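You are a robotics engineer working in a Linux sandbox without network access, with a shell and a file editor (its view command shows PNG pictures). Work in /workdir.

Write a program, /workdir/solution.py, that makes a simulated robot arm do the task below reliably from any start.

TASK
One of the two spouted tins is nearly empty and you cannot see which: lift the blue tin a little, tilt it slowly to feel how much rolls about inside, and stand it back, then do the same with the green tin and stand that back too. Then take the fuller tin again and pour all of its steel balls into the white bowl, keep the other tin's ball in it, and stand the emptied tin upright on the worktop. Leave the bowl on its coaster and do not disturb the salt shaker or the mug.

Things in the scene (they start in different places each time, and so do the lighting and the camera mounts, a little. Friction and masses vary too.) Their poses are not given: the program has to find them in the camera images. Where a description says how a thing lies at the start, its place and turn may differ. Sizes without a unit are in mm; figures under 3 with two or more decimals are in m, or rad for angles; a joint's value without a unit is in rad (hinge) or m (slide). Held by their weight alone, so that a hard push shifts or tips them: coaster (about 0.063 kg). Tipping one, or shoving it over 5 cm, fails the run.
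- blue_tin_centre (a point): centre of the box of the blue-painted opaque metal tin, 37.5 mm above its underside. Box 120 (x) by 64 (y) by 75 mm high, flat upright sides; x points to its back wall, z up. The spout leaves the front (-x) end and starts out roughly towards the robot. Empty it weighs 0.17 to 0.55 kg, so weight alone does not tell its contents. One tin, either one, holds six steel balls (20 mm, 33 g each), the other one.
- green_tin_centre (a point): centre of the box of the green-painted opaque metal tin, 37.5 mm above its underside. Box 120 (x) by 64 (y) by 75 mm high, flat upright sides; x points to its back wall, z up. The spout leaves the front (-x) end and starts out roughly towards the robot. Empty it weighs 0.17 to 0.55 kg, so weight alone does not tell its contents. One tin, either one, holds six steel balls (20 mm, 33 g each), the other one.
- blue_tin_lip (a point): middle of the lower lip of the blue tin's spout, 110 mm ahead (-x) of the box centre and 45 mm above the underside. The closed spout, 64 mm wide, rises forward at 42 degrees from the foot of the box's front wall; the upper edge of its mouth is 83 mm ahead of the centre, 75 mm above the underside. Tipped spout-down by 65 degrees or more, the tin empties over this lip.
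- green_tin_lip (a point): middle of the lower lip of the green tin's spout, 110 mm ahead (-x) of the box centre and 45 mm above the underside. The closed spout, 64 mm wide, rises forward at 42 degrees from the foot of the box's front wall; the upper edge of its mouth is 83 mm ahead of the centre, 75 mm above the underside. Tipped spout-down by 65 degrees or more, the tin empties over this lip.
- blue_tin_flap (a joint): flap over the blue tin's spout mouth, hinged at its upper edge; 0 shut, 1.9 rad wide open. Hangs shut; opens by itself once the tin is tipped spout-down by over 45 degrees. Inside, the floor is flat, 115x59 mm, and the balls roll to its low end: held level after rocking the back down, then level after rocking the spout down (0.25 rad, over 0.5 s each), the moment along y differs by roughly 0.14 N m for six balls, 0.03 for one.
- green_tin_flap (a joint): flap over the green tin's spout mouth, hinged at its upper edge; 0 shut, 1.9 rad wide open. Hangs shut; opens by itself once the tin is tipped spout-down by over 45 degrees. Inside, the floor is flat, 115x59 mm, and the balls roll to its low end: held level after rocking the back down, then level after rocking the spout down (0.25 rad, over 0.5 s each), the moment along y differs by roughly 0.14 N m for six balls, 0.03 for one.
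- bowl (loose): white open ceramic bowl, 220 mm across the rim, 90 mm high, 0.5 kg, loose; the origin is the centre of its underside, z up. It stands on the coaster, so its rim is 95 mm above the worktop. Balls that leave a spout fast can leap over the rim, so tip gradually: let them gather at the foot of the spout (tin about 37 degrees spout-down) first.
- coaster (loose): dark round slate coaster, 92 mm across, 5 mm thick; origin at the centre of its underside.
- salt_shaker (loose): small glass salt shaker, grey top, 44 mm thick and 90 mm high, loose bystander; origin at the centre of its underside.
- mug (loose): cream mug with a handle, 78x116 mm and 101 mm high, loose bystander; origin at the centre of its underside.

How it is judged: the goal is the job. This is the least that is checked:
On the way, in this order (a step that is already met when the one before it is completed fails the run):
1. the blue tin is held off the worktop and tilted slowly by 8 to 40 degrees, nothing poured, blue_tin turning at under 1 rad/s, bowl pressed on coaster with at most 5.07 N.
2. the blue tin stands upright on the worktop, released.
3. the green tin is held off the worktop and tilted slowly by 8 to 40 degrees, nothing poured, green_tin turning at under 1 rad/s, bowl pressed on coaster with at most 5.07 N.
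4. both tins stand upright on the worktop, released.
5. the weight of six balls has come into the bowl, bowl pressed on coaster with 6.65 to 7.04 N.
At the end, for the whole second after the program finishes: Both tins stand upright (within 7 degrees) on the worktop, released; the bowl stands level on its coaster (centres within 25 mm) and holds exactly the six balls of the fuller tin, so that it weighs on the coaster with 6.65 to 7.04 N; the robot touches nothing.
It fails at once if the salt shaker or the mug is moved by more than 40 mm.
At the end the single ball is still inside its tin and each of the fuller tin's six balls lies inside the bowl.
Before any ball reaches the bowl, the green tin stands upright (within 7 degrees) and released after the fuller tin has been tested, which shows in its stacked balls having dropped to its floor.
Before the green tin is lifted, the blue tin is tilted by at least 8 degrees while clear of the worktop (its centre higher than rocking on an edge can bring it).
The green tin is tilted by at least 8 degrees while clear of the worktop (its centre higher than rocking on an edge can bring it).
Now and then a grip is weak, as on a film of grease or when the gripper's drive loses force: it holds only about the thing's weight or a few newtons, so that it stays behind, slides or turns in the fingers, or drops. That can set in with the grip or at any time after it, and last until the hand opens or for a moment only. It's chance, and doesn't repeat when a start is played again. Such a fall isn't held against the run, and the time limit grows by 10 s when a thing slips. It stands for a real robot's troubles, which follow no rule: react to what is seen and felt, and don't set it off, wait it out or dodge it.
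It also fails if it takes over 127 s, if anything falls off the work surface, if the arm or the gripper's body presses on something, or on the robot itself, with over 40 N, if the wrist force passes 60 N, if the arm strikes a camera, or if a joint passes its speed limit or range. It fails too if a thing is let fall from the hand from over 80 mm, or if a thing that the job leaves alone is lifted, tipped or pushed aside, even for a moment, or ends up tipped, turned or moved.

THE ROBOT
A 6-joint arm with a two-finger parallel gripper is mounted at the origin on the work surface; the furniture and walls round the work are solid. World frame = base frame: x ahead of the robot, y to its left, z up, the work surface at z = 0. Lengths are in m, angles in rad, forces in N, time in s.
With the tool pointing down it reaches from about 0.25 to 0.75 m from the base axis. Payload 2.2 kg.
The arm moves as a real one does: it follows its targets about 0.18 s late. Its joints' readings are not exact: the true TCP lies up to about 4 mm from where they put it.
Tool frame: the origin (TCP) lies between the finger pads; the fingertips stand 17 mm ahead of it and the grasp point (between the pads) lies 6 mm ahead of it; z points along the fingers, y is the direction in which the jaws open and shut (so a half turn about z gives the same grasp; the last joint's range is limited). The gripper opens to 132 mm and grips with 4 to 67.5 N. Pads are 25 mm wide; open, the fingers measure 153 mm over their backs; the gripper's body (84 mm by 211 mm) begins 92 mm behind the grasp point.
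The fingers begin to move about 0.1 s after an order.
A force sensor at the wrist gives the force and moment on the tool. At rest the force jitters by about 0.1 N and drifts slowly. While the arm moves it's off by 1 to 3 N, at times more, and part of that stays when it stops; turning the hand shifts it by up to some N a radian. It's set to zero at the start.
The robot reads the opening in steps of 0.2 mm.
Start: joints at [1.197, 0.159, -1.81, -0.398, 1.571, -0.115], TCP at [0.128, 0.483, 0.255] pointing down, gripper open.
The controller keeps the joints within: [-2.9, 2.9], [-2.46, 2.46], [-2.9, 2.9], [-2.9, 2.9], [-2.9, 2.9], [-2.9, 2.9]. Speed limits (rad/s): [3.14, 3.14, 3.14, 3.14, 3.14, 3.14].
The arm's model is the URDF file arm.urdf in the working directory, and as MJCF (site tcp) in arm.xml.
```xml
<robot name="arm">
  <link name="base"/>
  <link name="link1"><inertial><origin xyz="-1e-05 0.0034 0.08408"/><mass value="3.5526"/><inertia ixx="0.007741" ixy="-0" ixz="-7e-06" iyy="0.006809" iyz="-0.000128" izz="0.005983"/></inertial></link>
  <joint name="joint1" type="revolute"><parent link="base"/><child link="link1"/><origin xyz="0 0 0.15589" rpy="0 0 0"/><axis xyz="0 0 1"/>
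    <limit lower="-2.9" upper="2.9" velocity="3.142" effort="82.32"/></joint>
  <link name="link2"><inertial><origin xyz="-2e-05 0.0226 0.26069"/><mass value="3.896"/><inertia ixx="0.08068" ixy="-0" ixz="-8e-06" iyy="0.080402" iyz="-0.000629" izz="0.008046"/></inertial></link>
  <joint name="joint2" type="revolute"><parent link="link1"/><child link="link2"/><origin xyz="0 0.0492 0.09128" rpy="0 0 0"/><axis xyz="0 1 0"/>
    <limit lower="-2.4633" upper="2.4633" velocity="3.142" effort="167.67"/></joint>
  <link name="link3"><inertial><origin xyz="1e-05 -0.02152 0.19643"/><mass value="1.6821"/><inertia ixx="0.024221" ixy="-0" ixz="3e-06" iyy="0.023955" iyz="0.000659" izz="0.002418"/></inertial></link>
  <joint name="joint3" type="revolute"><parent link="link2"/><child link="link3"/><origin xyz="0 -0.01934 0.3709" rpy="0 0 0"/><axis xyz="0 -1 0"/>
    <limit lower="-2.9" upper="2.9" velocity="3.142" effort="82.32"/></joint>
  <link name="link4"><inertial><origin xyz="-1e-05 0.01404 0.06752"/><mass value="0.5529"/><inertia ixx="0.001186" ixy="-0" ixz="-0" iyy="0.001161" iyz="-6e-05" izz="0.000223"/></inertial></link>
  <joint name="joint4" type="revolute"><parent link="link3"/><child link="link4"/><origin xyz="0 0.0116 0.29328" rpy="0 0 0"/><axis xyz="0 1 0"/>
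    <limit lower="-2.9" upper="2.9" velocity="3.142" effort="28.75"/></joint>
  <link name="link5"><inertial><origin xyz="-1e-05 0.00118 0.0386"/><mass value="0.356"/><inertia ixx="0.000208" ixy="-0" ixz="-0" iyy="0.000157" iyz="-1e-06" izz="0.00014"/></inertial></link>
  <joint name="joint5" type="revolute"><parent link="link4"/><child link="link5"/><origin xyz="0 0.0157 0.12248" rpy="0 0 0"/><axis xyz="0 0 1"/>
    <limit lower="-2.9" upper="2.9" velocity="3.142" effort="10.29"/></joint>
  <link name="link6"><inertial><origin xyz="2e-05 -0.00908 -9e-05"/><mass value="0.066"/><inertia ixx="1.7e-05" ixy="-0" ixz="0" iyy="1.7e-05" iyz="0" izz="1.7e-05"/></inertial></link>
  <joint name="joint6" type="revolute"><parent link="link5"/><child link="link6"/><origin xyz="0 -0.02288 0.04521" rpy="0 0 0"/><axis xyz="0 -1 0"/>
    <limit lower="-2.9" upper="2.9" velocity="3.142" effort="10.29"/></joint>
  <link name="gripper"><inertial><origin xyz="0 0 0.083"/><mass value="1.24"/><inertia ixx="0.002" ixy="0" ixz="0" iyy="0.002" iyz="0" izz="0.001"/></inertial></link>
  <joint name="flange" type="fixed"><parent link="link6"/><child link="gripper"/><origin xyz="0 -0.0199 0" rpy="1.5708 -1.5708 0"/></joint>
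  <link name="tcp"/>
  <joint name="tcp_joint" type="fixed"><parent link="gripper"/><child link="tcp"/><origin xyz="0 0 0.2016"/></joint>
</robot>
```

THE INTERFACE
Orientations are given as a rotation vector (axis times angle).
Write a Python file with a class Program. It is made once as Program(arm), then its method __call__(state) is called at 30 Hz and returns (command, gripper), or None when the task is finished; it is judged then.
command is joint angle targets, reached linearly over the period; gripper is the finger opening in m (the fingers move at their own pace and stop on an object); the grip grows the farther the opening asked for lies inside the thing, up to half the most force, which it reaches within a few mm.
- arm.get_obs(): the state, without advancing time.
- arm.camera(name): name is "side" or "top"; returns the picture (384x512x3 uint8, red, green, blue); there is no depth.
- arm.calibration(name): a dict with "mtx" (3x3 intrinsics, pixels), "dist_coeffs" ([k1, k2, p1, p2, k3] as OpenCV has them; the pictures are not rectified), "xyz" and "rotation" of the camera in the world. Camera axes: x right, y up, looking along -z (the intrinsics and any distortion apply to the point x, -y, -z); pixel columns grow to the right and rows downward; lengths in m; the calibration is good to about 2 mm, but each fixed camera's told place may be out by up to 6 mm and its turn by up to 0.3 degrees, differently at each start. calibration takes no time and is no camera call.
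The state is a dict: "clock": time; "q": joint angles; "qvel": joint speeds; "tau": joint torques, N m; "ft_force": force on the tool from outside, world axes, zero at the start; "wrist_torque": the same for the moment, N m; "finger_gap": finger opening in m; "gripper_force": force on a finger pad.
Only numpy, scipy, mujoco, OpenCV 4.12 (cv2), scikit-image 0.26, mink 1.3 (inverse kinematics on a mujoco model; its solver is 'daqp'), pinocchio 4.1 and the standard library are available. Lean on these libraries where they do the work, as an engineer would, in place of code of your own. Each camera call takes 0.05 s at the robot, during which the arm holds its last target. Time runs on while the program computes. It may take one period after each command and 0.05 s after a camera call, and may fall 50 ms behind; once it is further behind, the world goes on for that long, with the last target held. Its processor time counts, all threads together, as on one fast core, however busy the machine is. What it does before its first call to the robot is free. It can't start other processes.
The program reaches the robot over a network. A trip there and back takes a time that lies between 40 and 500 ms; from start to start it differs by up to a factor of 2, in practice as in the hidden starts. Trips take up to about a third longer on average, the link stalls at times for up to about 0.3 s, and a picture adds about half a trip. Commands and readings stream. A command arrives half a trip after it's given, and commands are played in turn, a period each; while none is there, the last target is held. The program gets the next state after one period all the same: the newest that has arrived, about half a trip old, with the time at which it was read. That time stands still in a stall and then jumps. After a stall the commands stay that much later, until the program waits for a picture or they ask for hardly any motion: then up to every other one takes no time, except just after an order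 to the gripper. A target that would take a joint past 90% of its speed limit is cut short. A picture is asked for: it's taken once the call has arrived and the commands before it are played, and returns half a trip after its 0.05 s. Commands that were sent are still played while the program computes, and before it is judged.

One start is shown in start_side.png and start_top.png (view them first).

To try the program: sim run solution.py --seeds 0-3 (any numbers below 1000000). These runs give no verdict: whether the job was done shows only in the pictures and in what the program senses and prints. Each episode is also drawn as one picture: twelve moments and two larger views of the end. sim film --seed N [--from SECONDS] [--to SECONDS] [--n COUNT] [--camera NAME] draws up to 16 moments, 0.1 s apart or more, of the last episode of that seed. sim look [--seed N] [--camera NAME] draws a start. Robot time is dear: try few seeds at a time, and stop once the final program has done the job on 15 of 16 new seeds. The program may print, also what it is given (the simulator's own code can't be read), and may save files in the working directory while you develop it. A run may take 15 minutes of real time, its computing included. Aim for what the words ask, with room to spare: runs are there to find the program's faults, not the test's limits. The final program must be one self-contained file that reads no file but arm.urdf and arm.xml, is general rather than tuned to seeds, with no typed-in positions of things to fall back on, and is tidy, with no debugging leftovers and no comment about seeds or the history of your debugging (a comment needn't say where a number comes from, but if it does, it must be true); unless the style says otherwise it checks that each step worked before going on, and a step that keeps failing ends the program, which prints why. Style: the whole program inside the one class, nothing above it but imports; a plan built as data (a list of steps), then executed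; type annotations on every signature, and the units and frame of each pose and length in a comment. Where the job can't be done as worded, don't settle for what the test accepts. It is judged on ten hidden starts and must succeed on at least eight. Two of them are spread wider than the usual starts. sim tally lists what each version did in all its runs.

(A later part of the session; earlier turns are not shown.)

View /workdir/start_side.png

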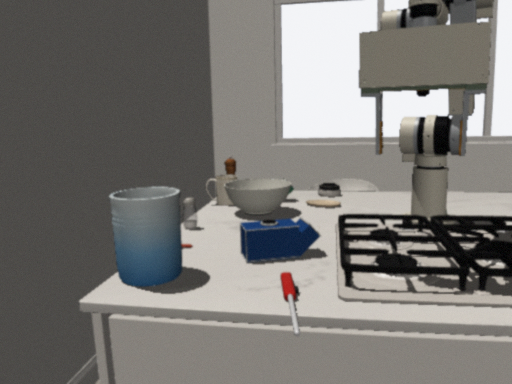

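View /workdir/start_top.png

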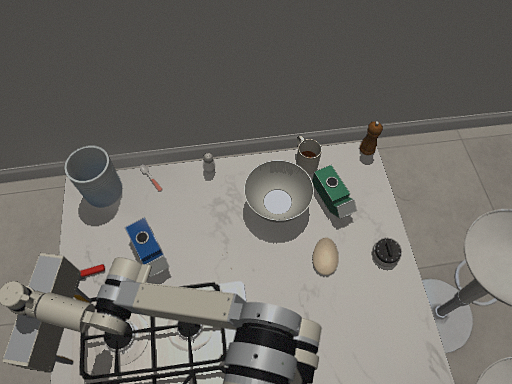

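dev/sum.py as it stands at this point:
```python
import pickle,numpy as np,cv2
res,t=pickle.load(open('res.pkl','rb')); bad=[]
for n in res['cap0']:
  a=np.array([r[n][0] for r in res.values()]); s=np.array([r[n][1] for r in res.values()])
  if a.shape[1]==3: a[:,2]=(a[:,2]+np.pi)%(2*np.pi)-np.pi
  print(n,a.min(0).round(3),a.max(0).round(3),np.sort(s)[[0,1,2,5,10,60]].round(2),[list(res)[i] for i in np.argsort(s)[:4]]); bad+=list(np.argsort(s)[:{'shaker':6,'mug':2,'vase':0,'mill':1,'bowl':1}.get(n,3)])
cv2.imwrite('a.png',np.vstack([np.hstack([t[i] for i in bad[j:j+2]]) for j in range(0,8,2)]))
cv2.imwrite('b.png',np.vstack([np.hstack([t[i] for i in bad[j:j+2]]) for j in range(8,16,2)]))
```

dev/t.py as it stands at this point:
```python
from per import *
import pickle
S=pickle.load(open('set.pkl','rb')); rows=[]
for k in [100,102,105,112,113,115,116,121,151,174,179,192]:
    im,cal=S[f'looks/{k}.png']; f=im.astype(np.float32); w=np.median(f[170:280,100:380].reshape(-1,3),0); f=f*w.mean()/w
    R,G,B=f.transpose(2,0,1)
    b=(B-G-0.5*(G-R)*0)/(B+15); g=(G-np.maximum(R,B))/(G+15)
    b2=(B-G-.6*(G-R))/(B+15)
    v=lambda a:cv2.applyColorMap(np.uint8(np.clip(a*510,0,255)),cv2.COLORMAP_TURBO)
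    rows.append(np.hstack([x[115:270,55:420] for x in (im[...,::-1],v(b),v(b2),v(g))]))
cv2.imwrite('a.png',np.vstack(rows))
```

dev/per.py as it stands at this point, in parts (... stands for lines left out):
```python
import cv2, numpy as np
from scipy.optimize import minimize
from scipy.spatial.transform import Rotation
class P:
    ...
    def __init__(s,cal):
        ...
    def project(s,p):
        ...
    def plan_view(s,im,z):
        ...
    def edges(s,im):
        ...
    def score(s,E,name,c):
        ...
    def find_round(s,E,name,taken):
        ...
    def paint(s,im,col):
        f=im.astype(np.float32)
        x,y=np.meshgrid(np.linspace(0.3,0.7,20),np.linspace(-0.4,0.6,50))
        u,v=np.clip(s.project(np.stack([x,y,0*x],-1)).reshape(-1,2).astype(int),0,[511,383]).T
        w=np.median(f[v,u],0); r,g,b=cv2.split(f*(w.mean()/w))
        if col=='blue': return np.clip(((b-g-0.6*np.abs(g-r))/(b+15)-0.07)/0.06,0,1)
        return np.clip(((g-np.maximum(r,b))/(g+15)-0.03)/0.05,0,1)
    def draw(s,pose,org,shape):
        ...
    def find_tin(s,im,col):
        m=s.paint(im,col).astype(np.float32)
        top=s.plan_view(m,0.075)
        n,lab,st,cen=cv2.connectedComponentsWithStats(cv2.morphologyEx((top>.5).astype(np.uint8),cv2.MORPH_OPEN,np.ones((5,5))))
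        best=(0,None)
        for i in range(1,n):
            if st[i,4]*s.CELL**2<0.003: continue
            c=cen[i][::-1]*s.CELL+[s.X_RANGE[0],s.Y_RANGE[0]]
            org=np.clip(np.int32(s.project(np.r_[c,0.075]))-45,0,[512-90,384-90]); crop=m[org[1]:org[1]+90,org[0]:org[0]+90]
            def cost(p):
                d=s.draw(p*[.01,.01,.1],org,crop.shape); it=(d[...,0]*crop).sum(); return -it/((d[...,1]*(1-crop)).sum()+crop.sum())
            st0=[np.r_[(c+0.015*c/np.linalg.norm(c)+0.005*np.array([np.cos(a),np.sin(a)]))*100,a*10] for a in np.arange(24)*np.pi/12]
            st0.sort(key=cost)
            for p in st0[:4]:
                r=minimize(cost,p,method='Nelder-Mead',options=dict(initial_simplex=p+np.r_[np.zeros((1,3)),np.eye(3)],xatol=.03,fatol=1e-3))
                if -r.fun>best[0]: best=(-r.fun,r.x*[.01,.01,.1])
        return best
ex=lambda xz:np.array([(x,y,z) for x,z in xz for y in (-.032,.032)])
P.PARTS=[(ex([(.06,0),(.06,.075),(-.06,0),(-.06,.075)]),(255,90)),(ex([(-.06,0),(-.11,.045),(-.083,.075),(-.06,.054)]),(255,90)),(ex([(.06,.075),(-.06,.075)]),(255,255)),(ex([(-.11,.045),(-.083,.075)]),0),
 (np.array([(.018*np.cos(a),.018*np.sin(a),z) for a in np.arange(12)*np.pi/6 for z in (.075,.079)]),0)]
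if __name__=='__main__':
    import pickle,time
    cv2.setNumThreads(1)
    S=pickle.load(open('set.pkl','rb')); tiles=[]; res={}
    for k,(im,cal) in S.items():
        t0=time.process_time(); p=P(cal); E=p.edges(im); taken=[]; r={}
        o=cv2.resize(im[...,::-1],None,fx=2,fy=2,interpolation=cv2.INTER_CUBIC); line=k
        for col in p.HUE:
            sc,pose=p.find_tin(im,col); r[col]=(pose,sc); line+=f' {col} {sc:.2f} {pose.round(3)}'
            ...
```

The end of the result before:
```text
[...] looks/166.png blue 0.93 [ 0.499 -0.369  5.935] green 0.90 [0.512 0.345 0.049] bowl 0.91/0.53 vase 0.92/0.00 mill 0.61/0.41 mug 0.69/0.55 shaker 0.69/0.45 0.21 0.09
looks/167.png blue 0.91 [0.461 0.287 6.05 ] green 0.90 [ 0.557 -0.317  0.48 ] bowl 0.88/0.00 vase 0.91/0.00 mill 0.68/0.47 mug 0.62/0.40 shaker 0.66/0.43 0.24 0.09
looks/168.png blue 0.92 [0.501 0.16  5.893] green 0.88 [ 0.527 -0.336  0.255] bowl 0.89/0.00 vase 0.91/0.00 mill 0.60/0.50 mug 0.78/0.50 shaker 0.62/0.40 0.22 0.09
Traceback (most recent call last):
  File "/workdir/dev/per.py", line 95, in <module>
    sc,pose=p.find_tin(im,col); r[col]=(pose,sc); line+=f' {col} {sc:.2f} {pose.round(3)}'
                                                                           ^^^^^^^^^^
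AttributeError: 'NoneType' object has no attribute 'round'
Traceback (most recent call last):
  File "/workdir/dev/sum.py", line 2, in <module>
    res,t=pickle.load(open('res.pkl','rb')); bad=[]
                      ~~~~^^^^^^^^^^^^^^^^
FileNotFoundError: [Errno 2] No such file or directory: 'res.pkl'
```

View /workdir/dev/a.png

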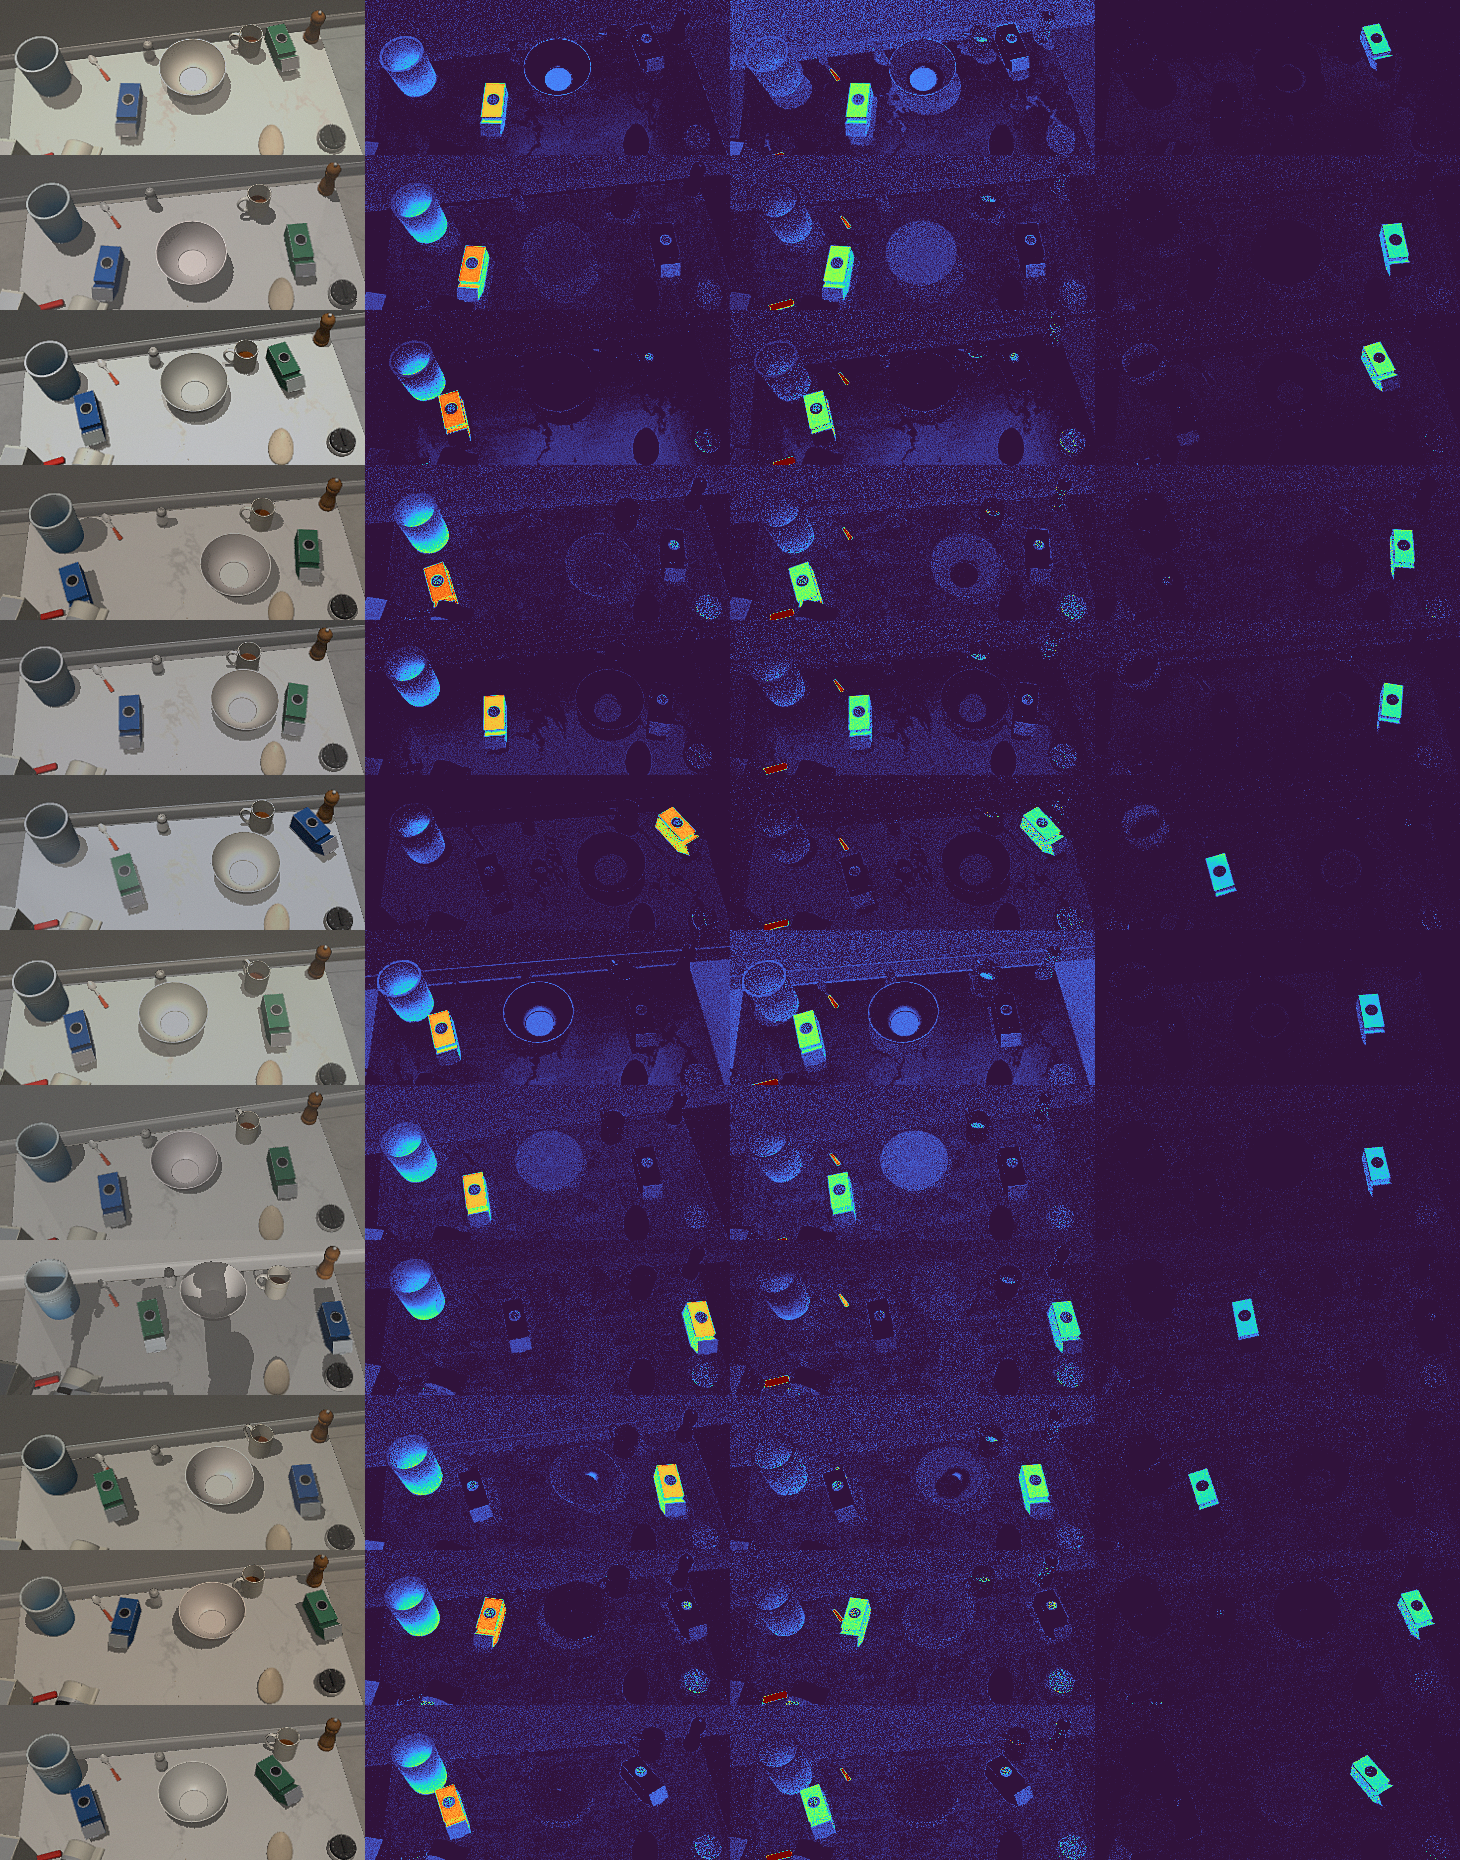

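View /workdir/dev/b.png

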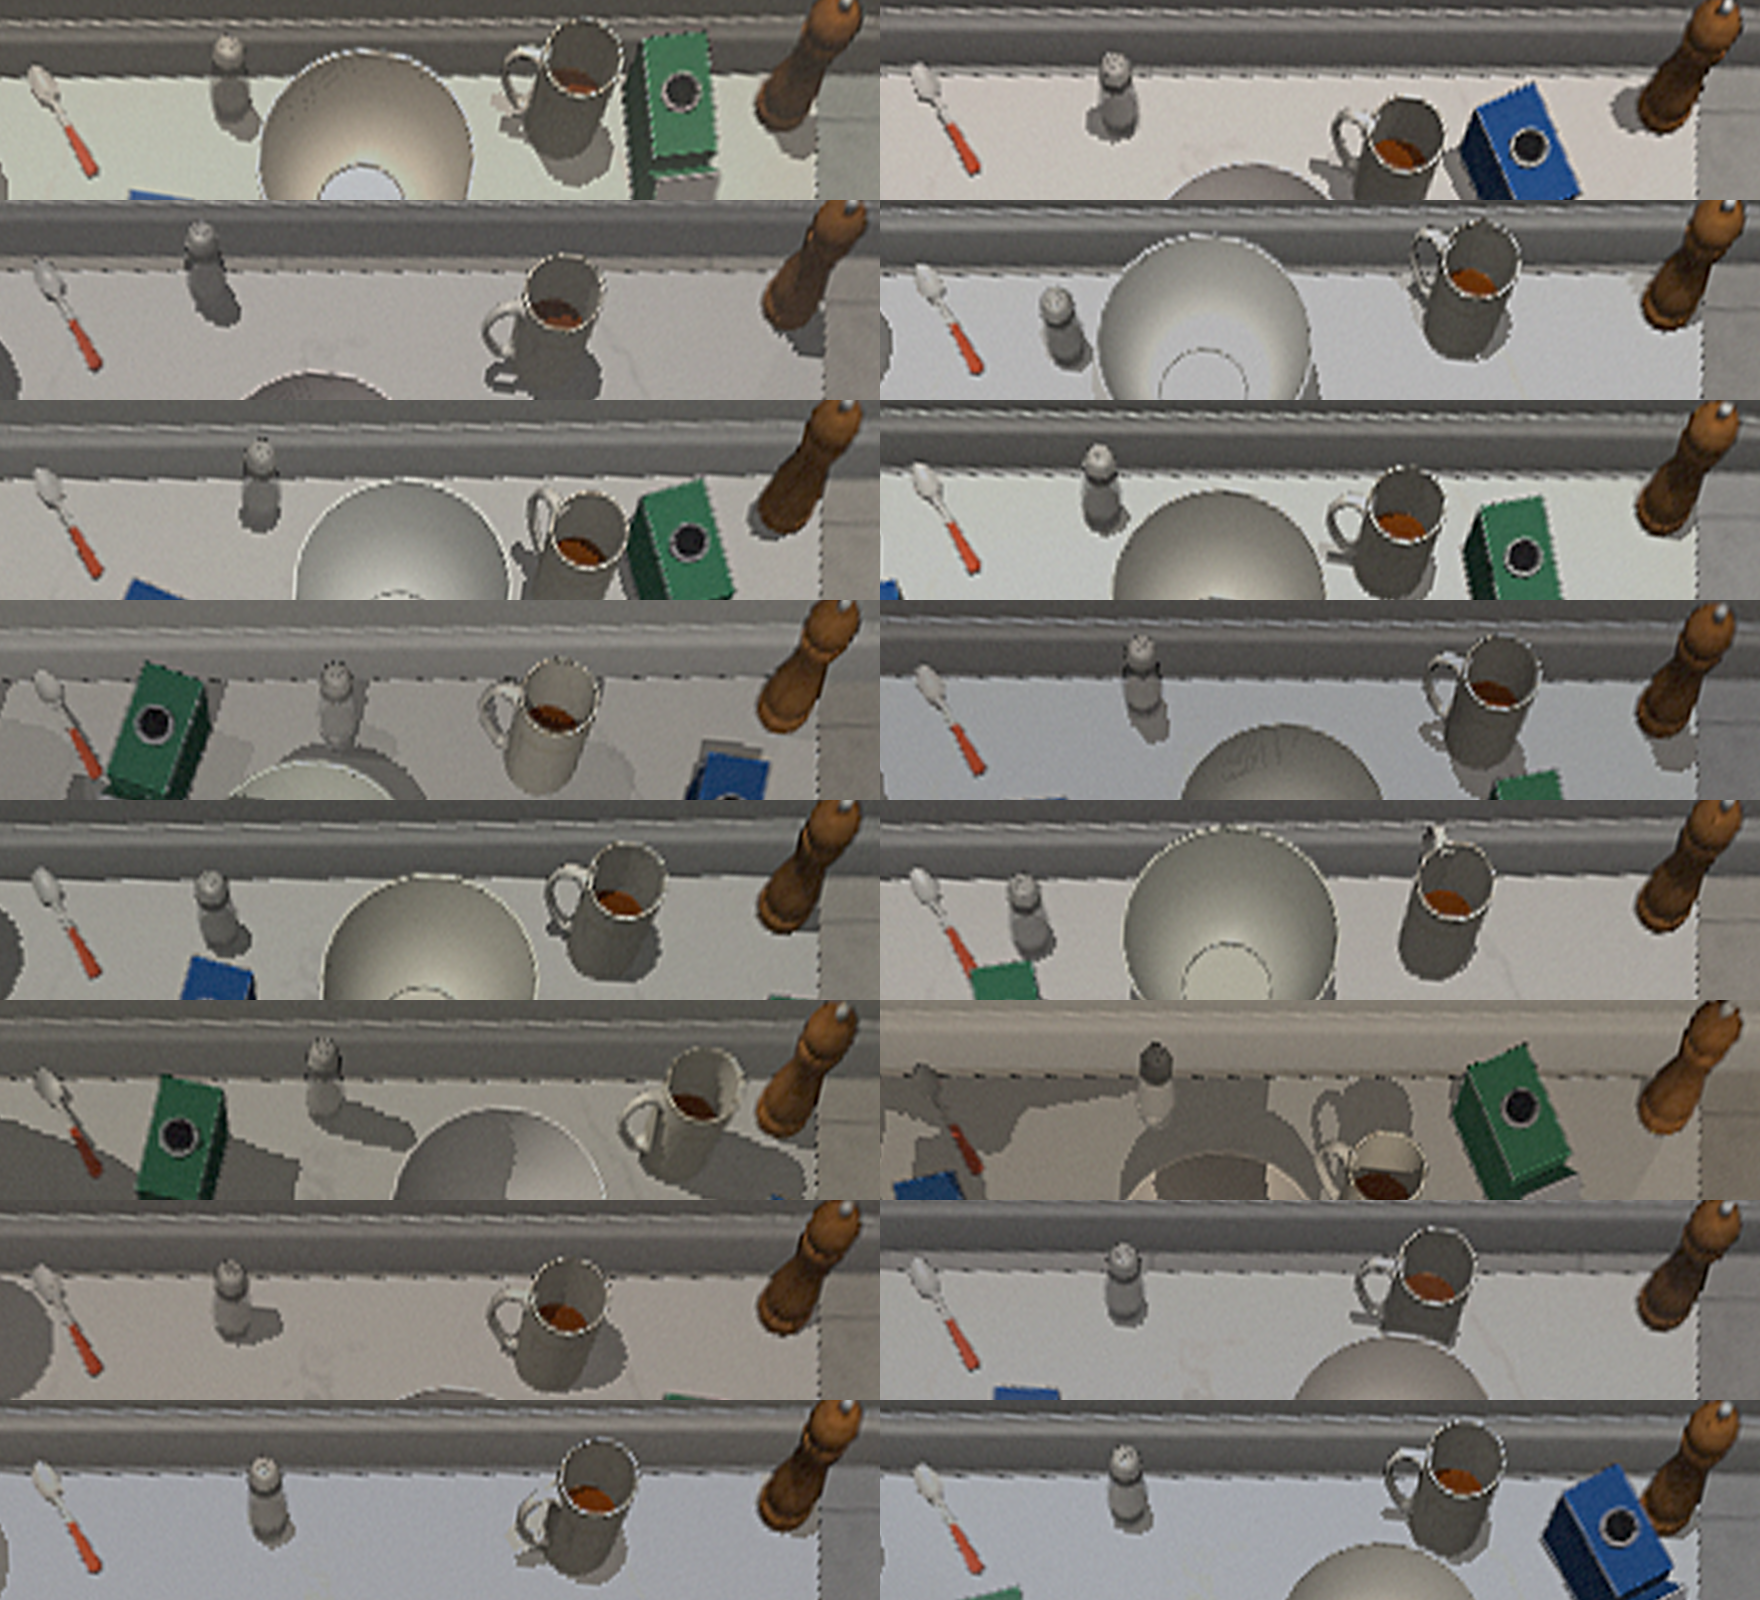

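```bash
cd /workdir/dev; python3 - <<'E'
s=open('per.py').read()
a=s.index("        if col=='blue'"); b=s.index("    def draw")
s=s[:a]+'''        ch=(b-g-0.4*np.abs(g-r))/(b+15) if col=='blue' else (g-np.maximum(r,b))/(g+15)
        peak=cv2.blur(ch,(13,13)).max(); s.peak=peak
        return np.clip((ch/peak-0.3)/0.3,0,1)
'''+s[b:]
s=s.replace("r[col]=(pose,sc);","r[col]=(pose,sc,p.peak);")
open('per.py','w').write(s)
E
OMP_NUM_THREADS=1 python3 per.py > per.txt; tail -9 per.txt; python3 sum.py; python3 -c "
import pickle,numpy as np
res,t=pickle.load(open('res.pkl','rb'))
for c in ('blue','green'): print(np.sort([r[c][2] for r in res.values()])[[0,1,2,10,60,-1]])"
```

```text
looks/177.png blue 0.93 [ 0.62  -0.327  0.449] green 0.92 [0.524 0.383 0.414] bowl 0.84/0.43 vase 0.89/0.00 mill 0.66/0.39 mug 0.56/0.53 shaker 0.60/0.41 0.21 0.08
looks/178.png blue 0.92 [ 0.52  -0.396 -0.04 ] green 0.89 [0.517 0.353 0.17 ] bowl 0.76/0.00 vase 0.91/0.00 mill 0.59/0.45 mug 0.67/0.41 shaker 0.77/0.40 0.20 0.08
looks/179.png blue 0.92 [0.599 0.263 5.999] green 0.90 [ 0.541 -0.39   0.166] bowl 0.79/0.49 vase 0.87/0.00 mill 0.63/0.51 mug 0.60/0.54 shaker 0.50/0.40 0.19 0.08
looks/180.png blue 0.92 [ 0.475 -0.4    6.278] green 0.90 [0.425 0.376 0.655] bowl 0.82/0.00 vase 0.95/0.00 mill 0.67/0.50 mug 0.77/0.49 shaker 0.75/0.38 0.21 0.08
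looks/181.png blue 0.92 [0.597 0.249 6.205] green 0.85 [ 0.524 -0.351 -0.168] bowl 0.76/0.38 vase 0.92/0.00 mill 0.70/0.48 mug 0.74/0.43 shaker 0.69/0.47 0.20 0.08
looks/182.png blue 0.94 [ 0.594 -0.259  0.053] green 0.88 [0.439 0.325 0.009] bowl 0.82/0.55 vase 0.90/0.00 mill 0.69/0.53 mug 0.59/0.47 shaker 0.65/0.42 0.20 0.08
looks/183.png blue 0.92 [ 0.536 -0.286  6.029] green 0.86 [ 0.558  0.329 -0.087] bowl 0.81/0.00 vase 0.91/0.00 mill 0.61/0.41 mug 0.66/0.42 shaker 0.52/0.40 0.21 0.08
looks/184.png blue 0.79 [0.503 0.366 0.189] green 0.87 [ 0.608 -0.261 -0.019] bowl 0.85/0.47 vase 0.88/0.00 mill 0.68/0.43 mug 0.60/0.52 shaker 0.64/0.36 0.20 0.08
looks/185.png blue 0.86 [0.65  0.238 6.012] green 0.88 [ 0.522 -0.379  5.941] bowl 0.86/0.50 vase 0.93/0.00 mill 0.69/0.45 mug 0.78/0.00 shaker 0.74/0.43 0.21 0.08
Traceback (most recent call last):
  File "/workdir/dev/per.py", line 96, in <module>
    sc,pose=p.find_tin(im,col); r[col]=(pose,sc,p.peak); line+=f' {col} {sc:.2f} {pose.round(3)}'
                                                                                  ^^^^^^^^^^
AttributeError: 'NoneType' object has no attribute 'round'
Traceback (most recent call last):
  File "/workdir/dev/sum.py", line 2, in <module>
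    res,t=pickle.load(open('res.pkl','rb')); bad=[]
                      ~~~~^^^^^^^^^^^^^^^^
FileNotFoundError: [Errno 2] No such file or directory: 'res.pkl'
Traceback (most recent call last):
  File "<string>", line 3, in <module>
    res,t=pickle.load(open('res.pkl','rb'))
                      ~~~~^^^^^^^^^^^^^^^^
FileNotFoundError: [Errno 2] No such file or directory: 'res.pkl'
```

```bash
cd /workdir/dev; cat > t.py <<'E'
from per import *
import pickle
S=pickle.load(open('set.pkl','rb')); rows=[]
for k in [169,184,186]:
    im,cal=S[f'looks/{k}.png']; p=P(cal); o=[im[...,::-1]]
    for c in p.HUE: o.append(cv2.cvtColor(np.uint8(p.paint(im,c)*255),cv2.COLOR_GRAY2BGR)); print(k,c,p.peak)
    rows.append(np.hstack(o))
cv2.imwrite('a.png',np.vstack(rows))
E
python3 t.py
```

View /workdir/dev/a.png

```text
169 blue 0.16843924
169 green 0.25747803
184 blue 0.21633838
184 green 0.15578362
186 blue 0.25719243
186 green 0.14417993
```

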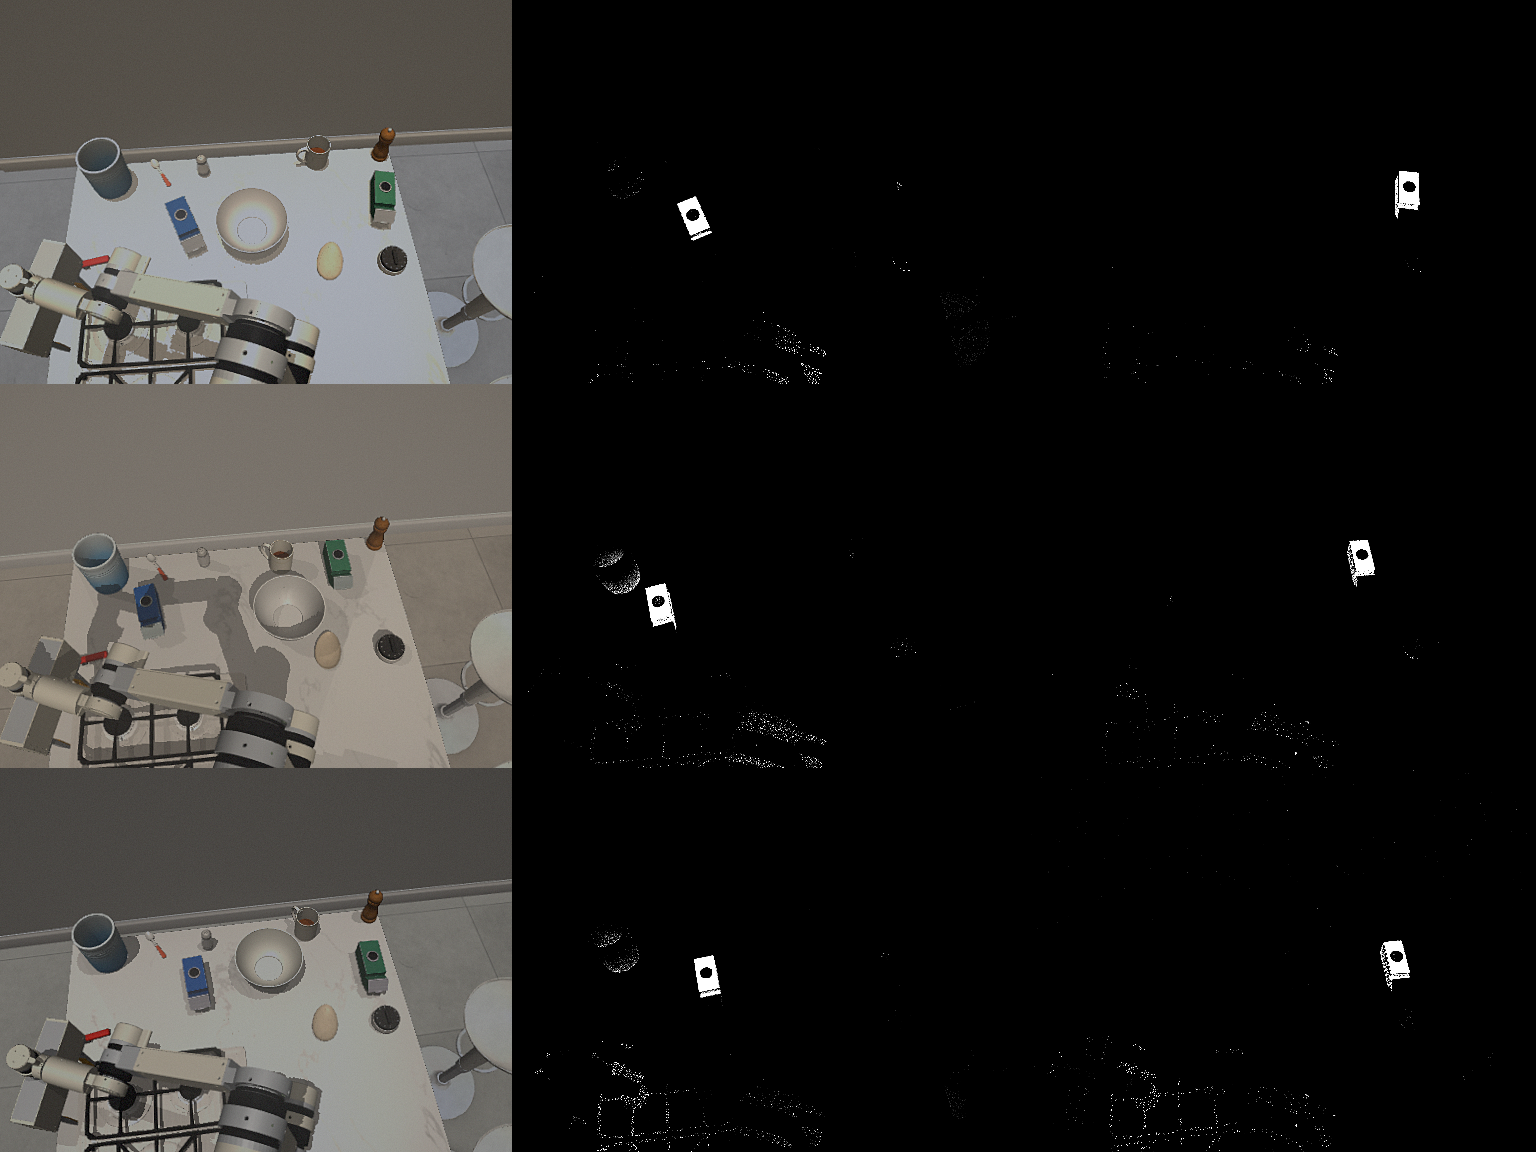

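```bash
cd /workdir/dev; python3 - <<'E'
s=open('per.py').read()
a=s.index("        n,lab,st,cen"); b=s.index("            org=np.clip")
s=s[:a]+'''        i=np.unravel_index(cv2.GaussianBlur(top,(0,0),20).argmax(),top.shape)
        best=(0,None)
        if 1:
            c=np.array(i)*s.CELL+[s.X_RANGE[0],s.Y_RANGE[0]]
'''+s[b:]
open('per.py','w').write(s)
E
OMP_NUM_THREADS=1 python3 per.py > per.txt; tail -9 per.txt; python3 sum.py; python3 -c "
import pickle,numpy as np
res,t=pickle.load(open('res.pkl','rb'))
for c in ('blue','green'): print(np.sort([r[c][2] for r in res.values()])[[0,1,2,10,60,-1]])"
```

```text
cap0 blue 0.93 [0.638 0.176 5.835] green 0.90 [ 0.548 -0.386  5.789] bowl 0.85/0.55 vase 0.93/0.00 mill 0.65/0.53 mug 0.69/0.57 shaker 0.70/0.50 0.22 0.09
cap1 blue 0.88 [ 0.527  0.355 -0.186] green 0.86 [ 0.505 -0.243  0.227] bowl 0.80/0.48 vase 0.89/0.00 mill 0.64/0.39 mug 0.65/0.34 shaker 0.65/0.34 0.22 0.09
cap2 blue 0.92 [ 0.622 -0.183  0.376] green 0.90 [0.521 0.359 0.447] bowl 0.88/0.00 vase 0.94/0.00 mill 0.64/0.42 mug 0.82/0.56 shaker 0.77/0.56 0.23 0.09
cap3 blue 0.92 [ 0.506  0.261 -0.21 ] green 0.89 [ 0.468 -0.361  5.805] bowl 0.85/0.52 vase 0.92/0.00 mill 0.68/0.47 mug 0.70/0.00 shaker 0.55/0.46 0.22 0.08
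cap4 blue 0.93 [ 0.596 -0.26   5.943] green 0.92 [0.448 0.438 0.509] bowl 0.90/0.56 vase 0.91/0.00 mill 0.65/0.45 mug 0.77/0.51 shaker 0.70/0.46 0.22 0.08
cap5 blue 0.93 [0.631 0.209 5.716] green 0.88 [ 0.478 -0.333  5.765] bowl 0.81/0.49 vase 0.94/0.00 mill 0.67/0.36 mug 0.67/0.36 shaker 0.65/0.42 0.22 0.08
cap6 blue 0.89 [ 0.506 -0.339  6.279] green 0.88 [0.472 0.285 6.14 ] bowl 0.86/0.48 vase 0.92/0.00 mill 0.63/0.43 mug 0.70/0.55 shaker 0.78/0.39 0.22 0.09
cap7 blue 0.92 [ 0.591 -0.282  5.878] green 0.90 [0.419 0.25  5.667] bowl 0.80/0.00 vase 0.92/0.00 mill 0.67/0.49 mug 0.72/0.39 shaker 0.69/0.49 0.22 0.08
cap8 blue 0.93 [ 0.568 -0.379 -0.212] green 0.86 [0.531 0.317 0.146] bowl 0.76/0.53 vase 0.89/0.00 mill 0.68/0.43 mug 0.69/0.45 shaker 0.70/0.39 0.21 0.08
blue [ 0.427 -0.4   -0.567] [0.65  0.456 0.612] [0.79 0.8  0.81 0.83 0.84 0.92] ['looks/192.png', 'looks/184.png', 'looks/112.png', 'looks/165.png']
green [ 0.419 -0.4   -0.638] [0.657 0.438 0.655] [0.75 0.76 0.81 0.82 0.84 0.88] ['looks/125.png', 'looks/217.png', 'looks/171.png', 'looks/142.png']
bowl [ 0.395 -0.148] [0.641 0.153] [0.61 0.7  0.72 0.74 0.76 0.83] ['looks/205.png', 'looks/151.png', 'looks/141.png', 'looks/163.png']
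vase [0.629 0.502] [0.651 0.515] [0.65 0.74 0.77 0.85 0.87 0.91] ['looks/151.png', 'looks/111.png', 'looks/205.png', 'looks/154.png']
mill [ 0.679 -0.431] [ 0.711 -0.414] [0.57 0.57 0.58 0.58 0.59 0.66] ['looks/129.png', 'looks/102.png', 'looks/209.png', 'looks/123.png']
mug [ 0.296 -0.332] [ 0.681 -0.063] [0.52 0.53 0.54 0.55 0.57 0.67] ['looks/162.png', 'looks/154.png', 'looks/195.png', 'looks/151.png']
shaker [0.296 0.027] [0.709 0.534] [0.35 0.41 0.46 0.48 0.5  0.65] ['looks/204.png', 'looks/110.png', 'looks/116.png', 'looks/104.png']
[0.16843924 0.17556445 0.19675036 0.22701001 0.25702295 0.29576898]
[0.09826995 0.10654595 0.11576162 0.1323795  0.17037867 0.25747803]
```

View /workdir/dev/a.png

View /workdir/dev/b.png

```bash
cd /workdir/dev; python3 -c "
import pickle,numpy as np
res,t=pickle.load(open('res.pkl','rb'))
for k,r in res.items():
  if r['mug'][0][0]<0.48 or r['shaker'][0][0]<0.52 or r['shaker'][0][1]>0.36: print(k,r['mug'],r['shaker'])
for n,rad in (('bowl',.11),('mug',.039),('shaker',.022),('vase',.068),('mill',.03)):
  D=[];B=[]
  for r in res.values():
    for c in ('blue','green'):
      p=r[c][0]; d=r[n][0]-p[:2]; l=np.array([d[0]*np.cos(p[2])+d[1]*np.sin(p[2]),-d[0]*np.sin(p[2])+d[1]*np.cos(p[2])])
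      D.append(np.linalg.norm(np.maximum(abs(l+[.015,0])-[.0125,.032],0))-rad); B.append(np.linalg.norm(np.maximum(abs(l+[.015,0])-[.042,.106],0))-rad)
  print(n,'finger',(np.sort(D)[:10]*1000).round(),'body',(np.sort(B)[:10]*1000).round())
"
```

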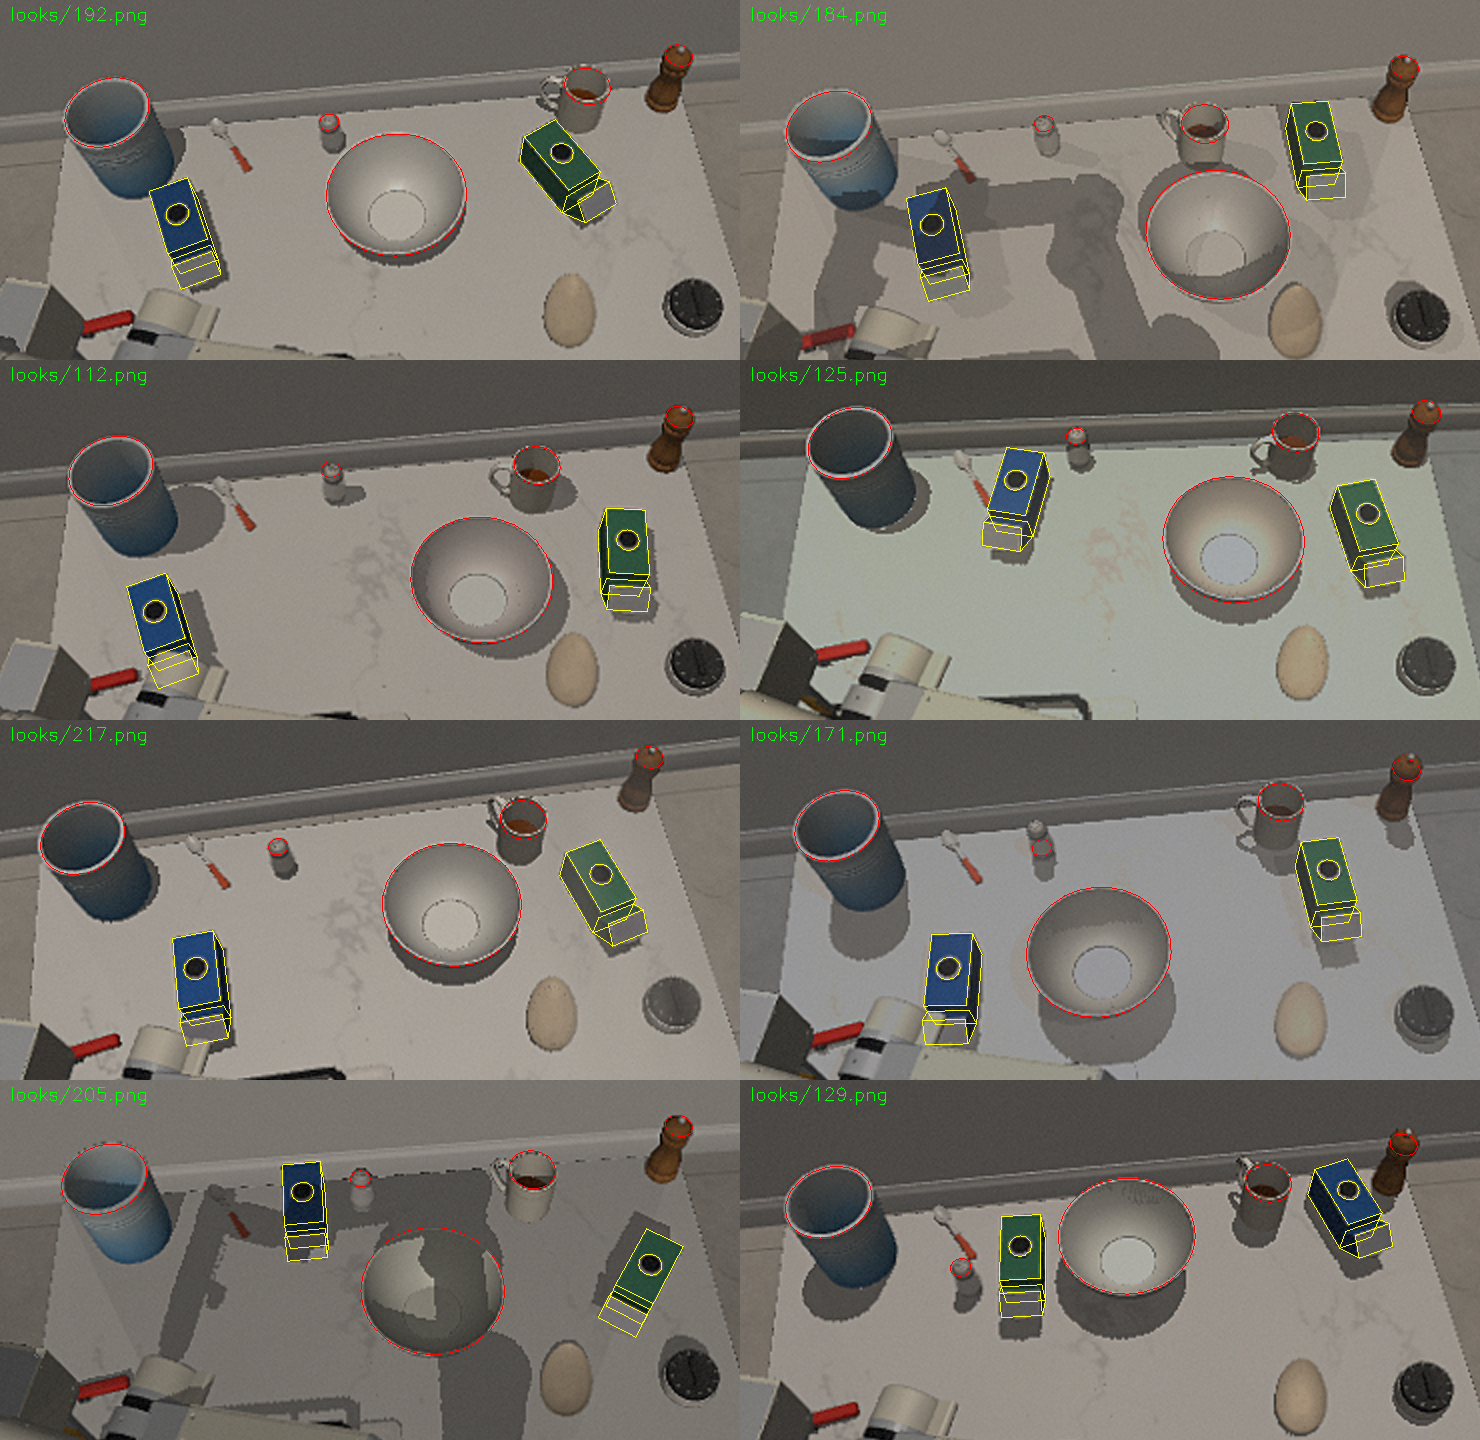

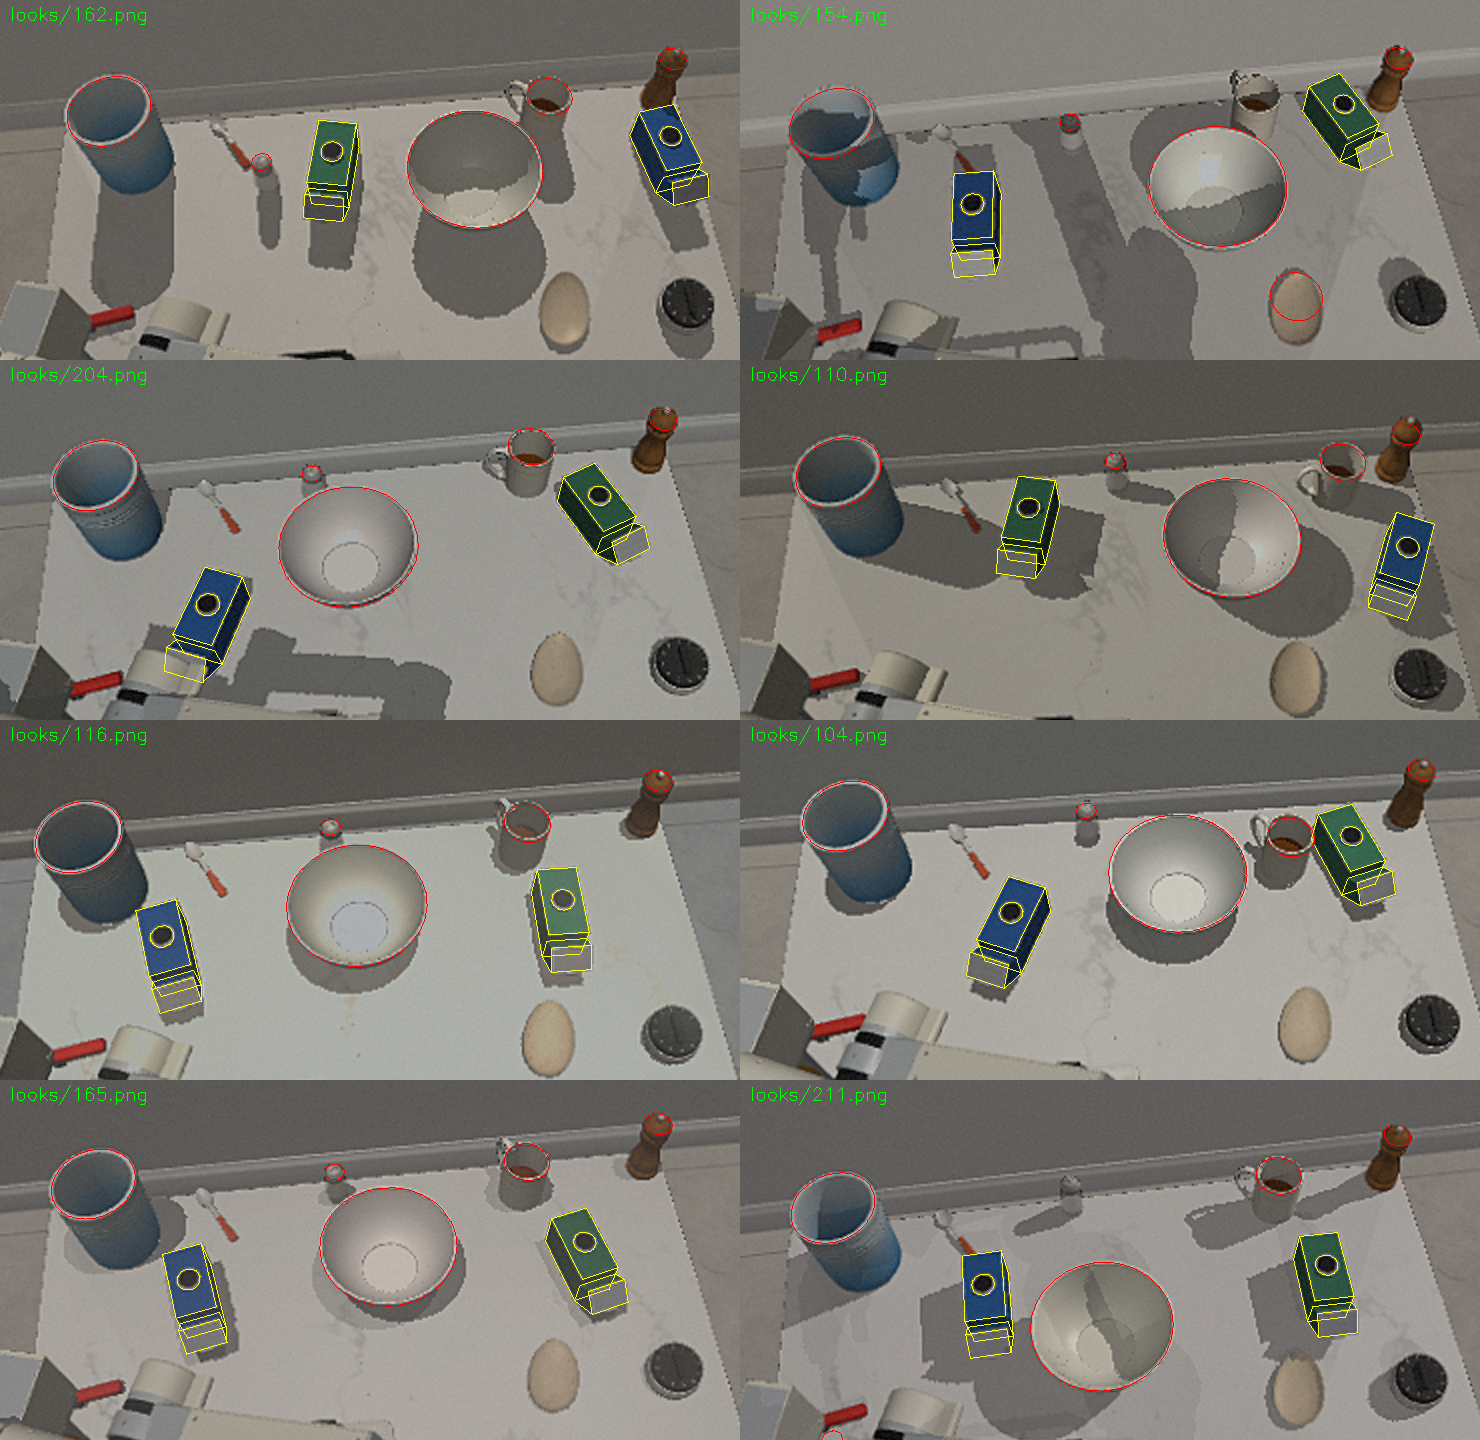

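```text
looks/151.png (array([ 0.296, -0.167]), np.float32(0.5426227), np.float32(0.44923073)) (array([0.6865, 0.135 ]), np.float32(0.4950543), np.float32(0.4420347))
looks/154.png (array([ 0.296 , -0.1595]), np.float32(0.53016806), np.float32(0.5136303)) (array([0.6565, 0.1475]), np.float32(0.5735538), np.float32(0.40486926))
looks/156.png (array([ 0.531 , -0.1715]), np.float32(0.5696594), np.float32(0.47019762)) (array([0.296 , 0.5345]), np.float32(0.4808974), np.float32(0.42671973))
looks/211.png (array([ 0.6545, -0.208 ]), np.float32(0.6634031), np.float32(0.39417475)) (array([0.297 , 0.5265]), np.float32(0.47816384), np.float32(0.3831305))
bowl finger [25. 25. 26. 29. 30. 45. 45. 46. 50. 50.] body [-50. -49. -49. -45. -44. -30. -30. -29. -28. -27.]
mug finger [30. 33. 37. 38. 42. 43. 43. 44. 54. 59.] body [-39. -39. -39. -36. -36. -34. -33. -28. -20. -15.]
shaker finger [39. 40. 41. 41. 42. 45. 56. 64. 66. 75.] body [-22. -22. -22. -22. -22. -22. -18. -16.  -9.   9.]
vase finger [ 94.  95.  95.  98. 100. 101. 105. 107. 107. 110.] body [21. 21. 30. 38. 40. 41. 51. 52. 52. 52.]
mill finger [ 49.  51.  57.  57.  77.  86.  87.  94.  99. 100.] body [-28. -27. -23. -19.   5.   8.  15.  30.  33.  35.]
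```

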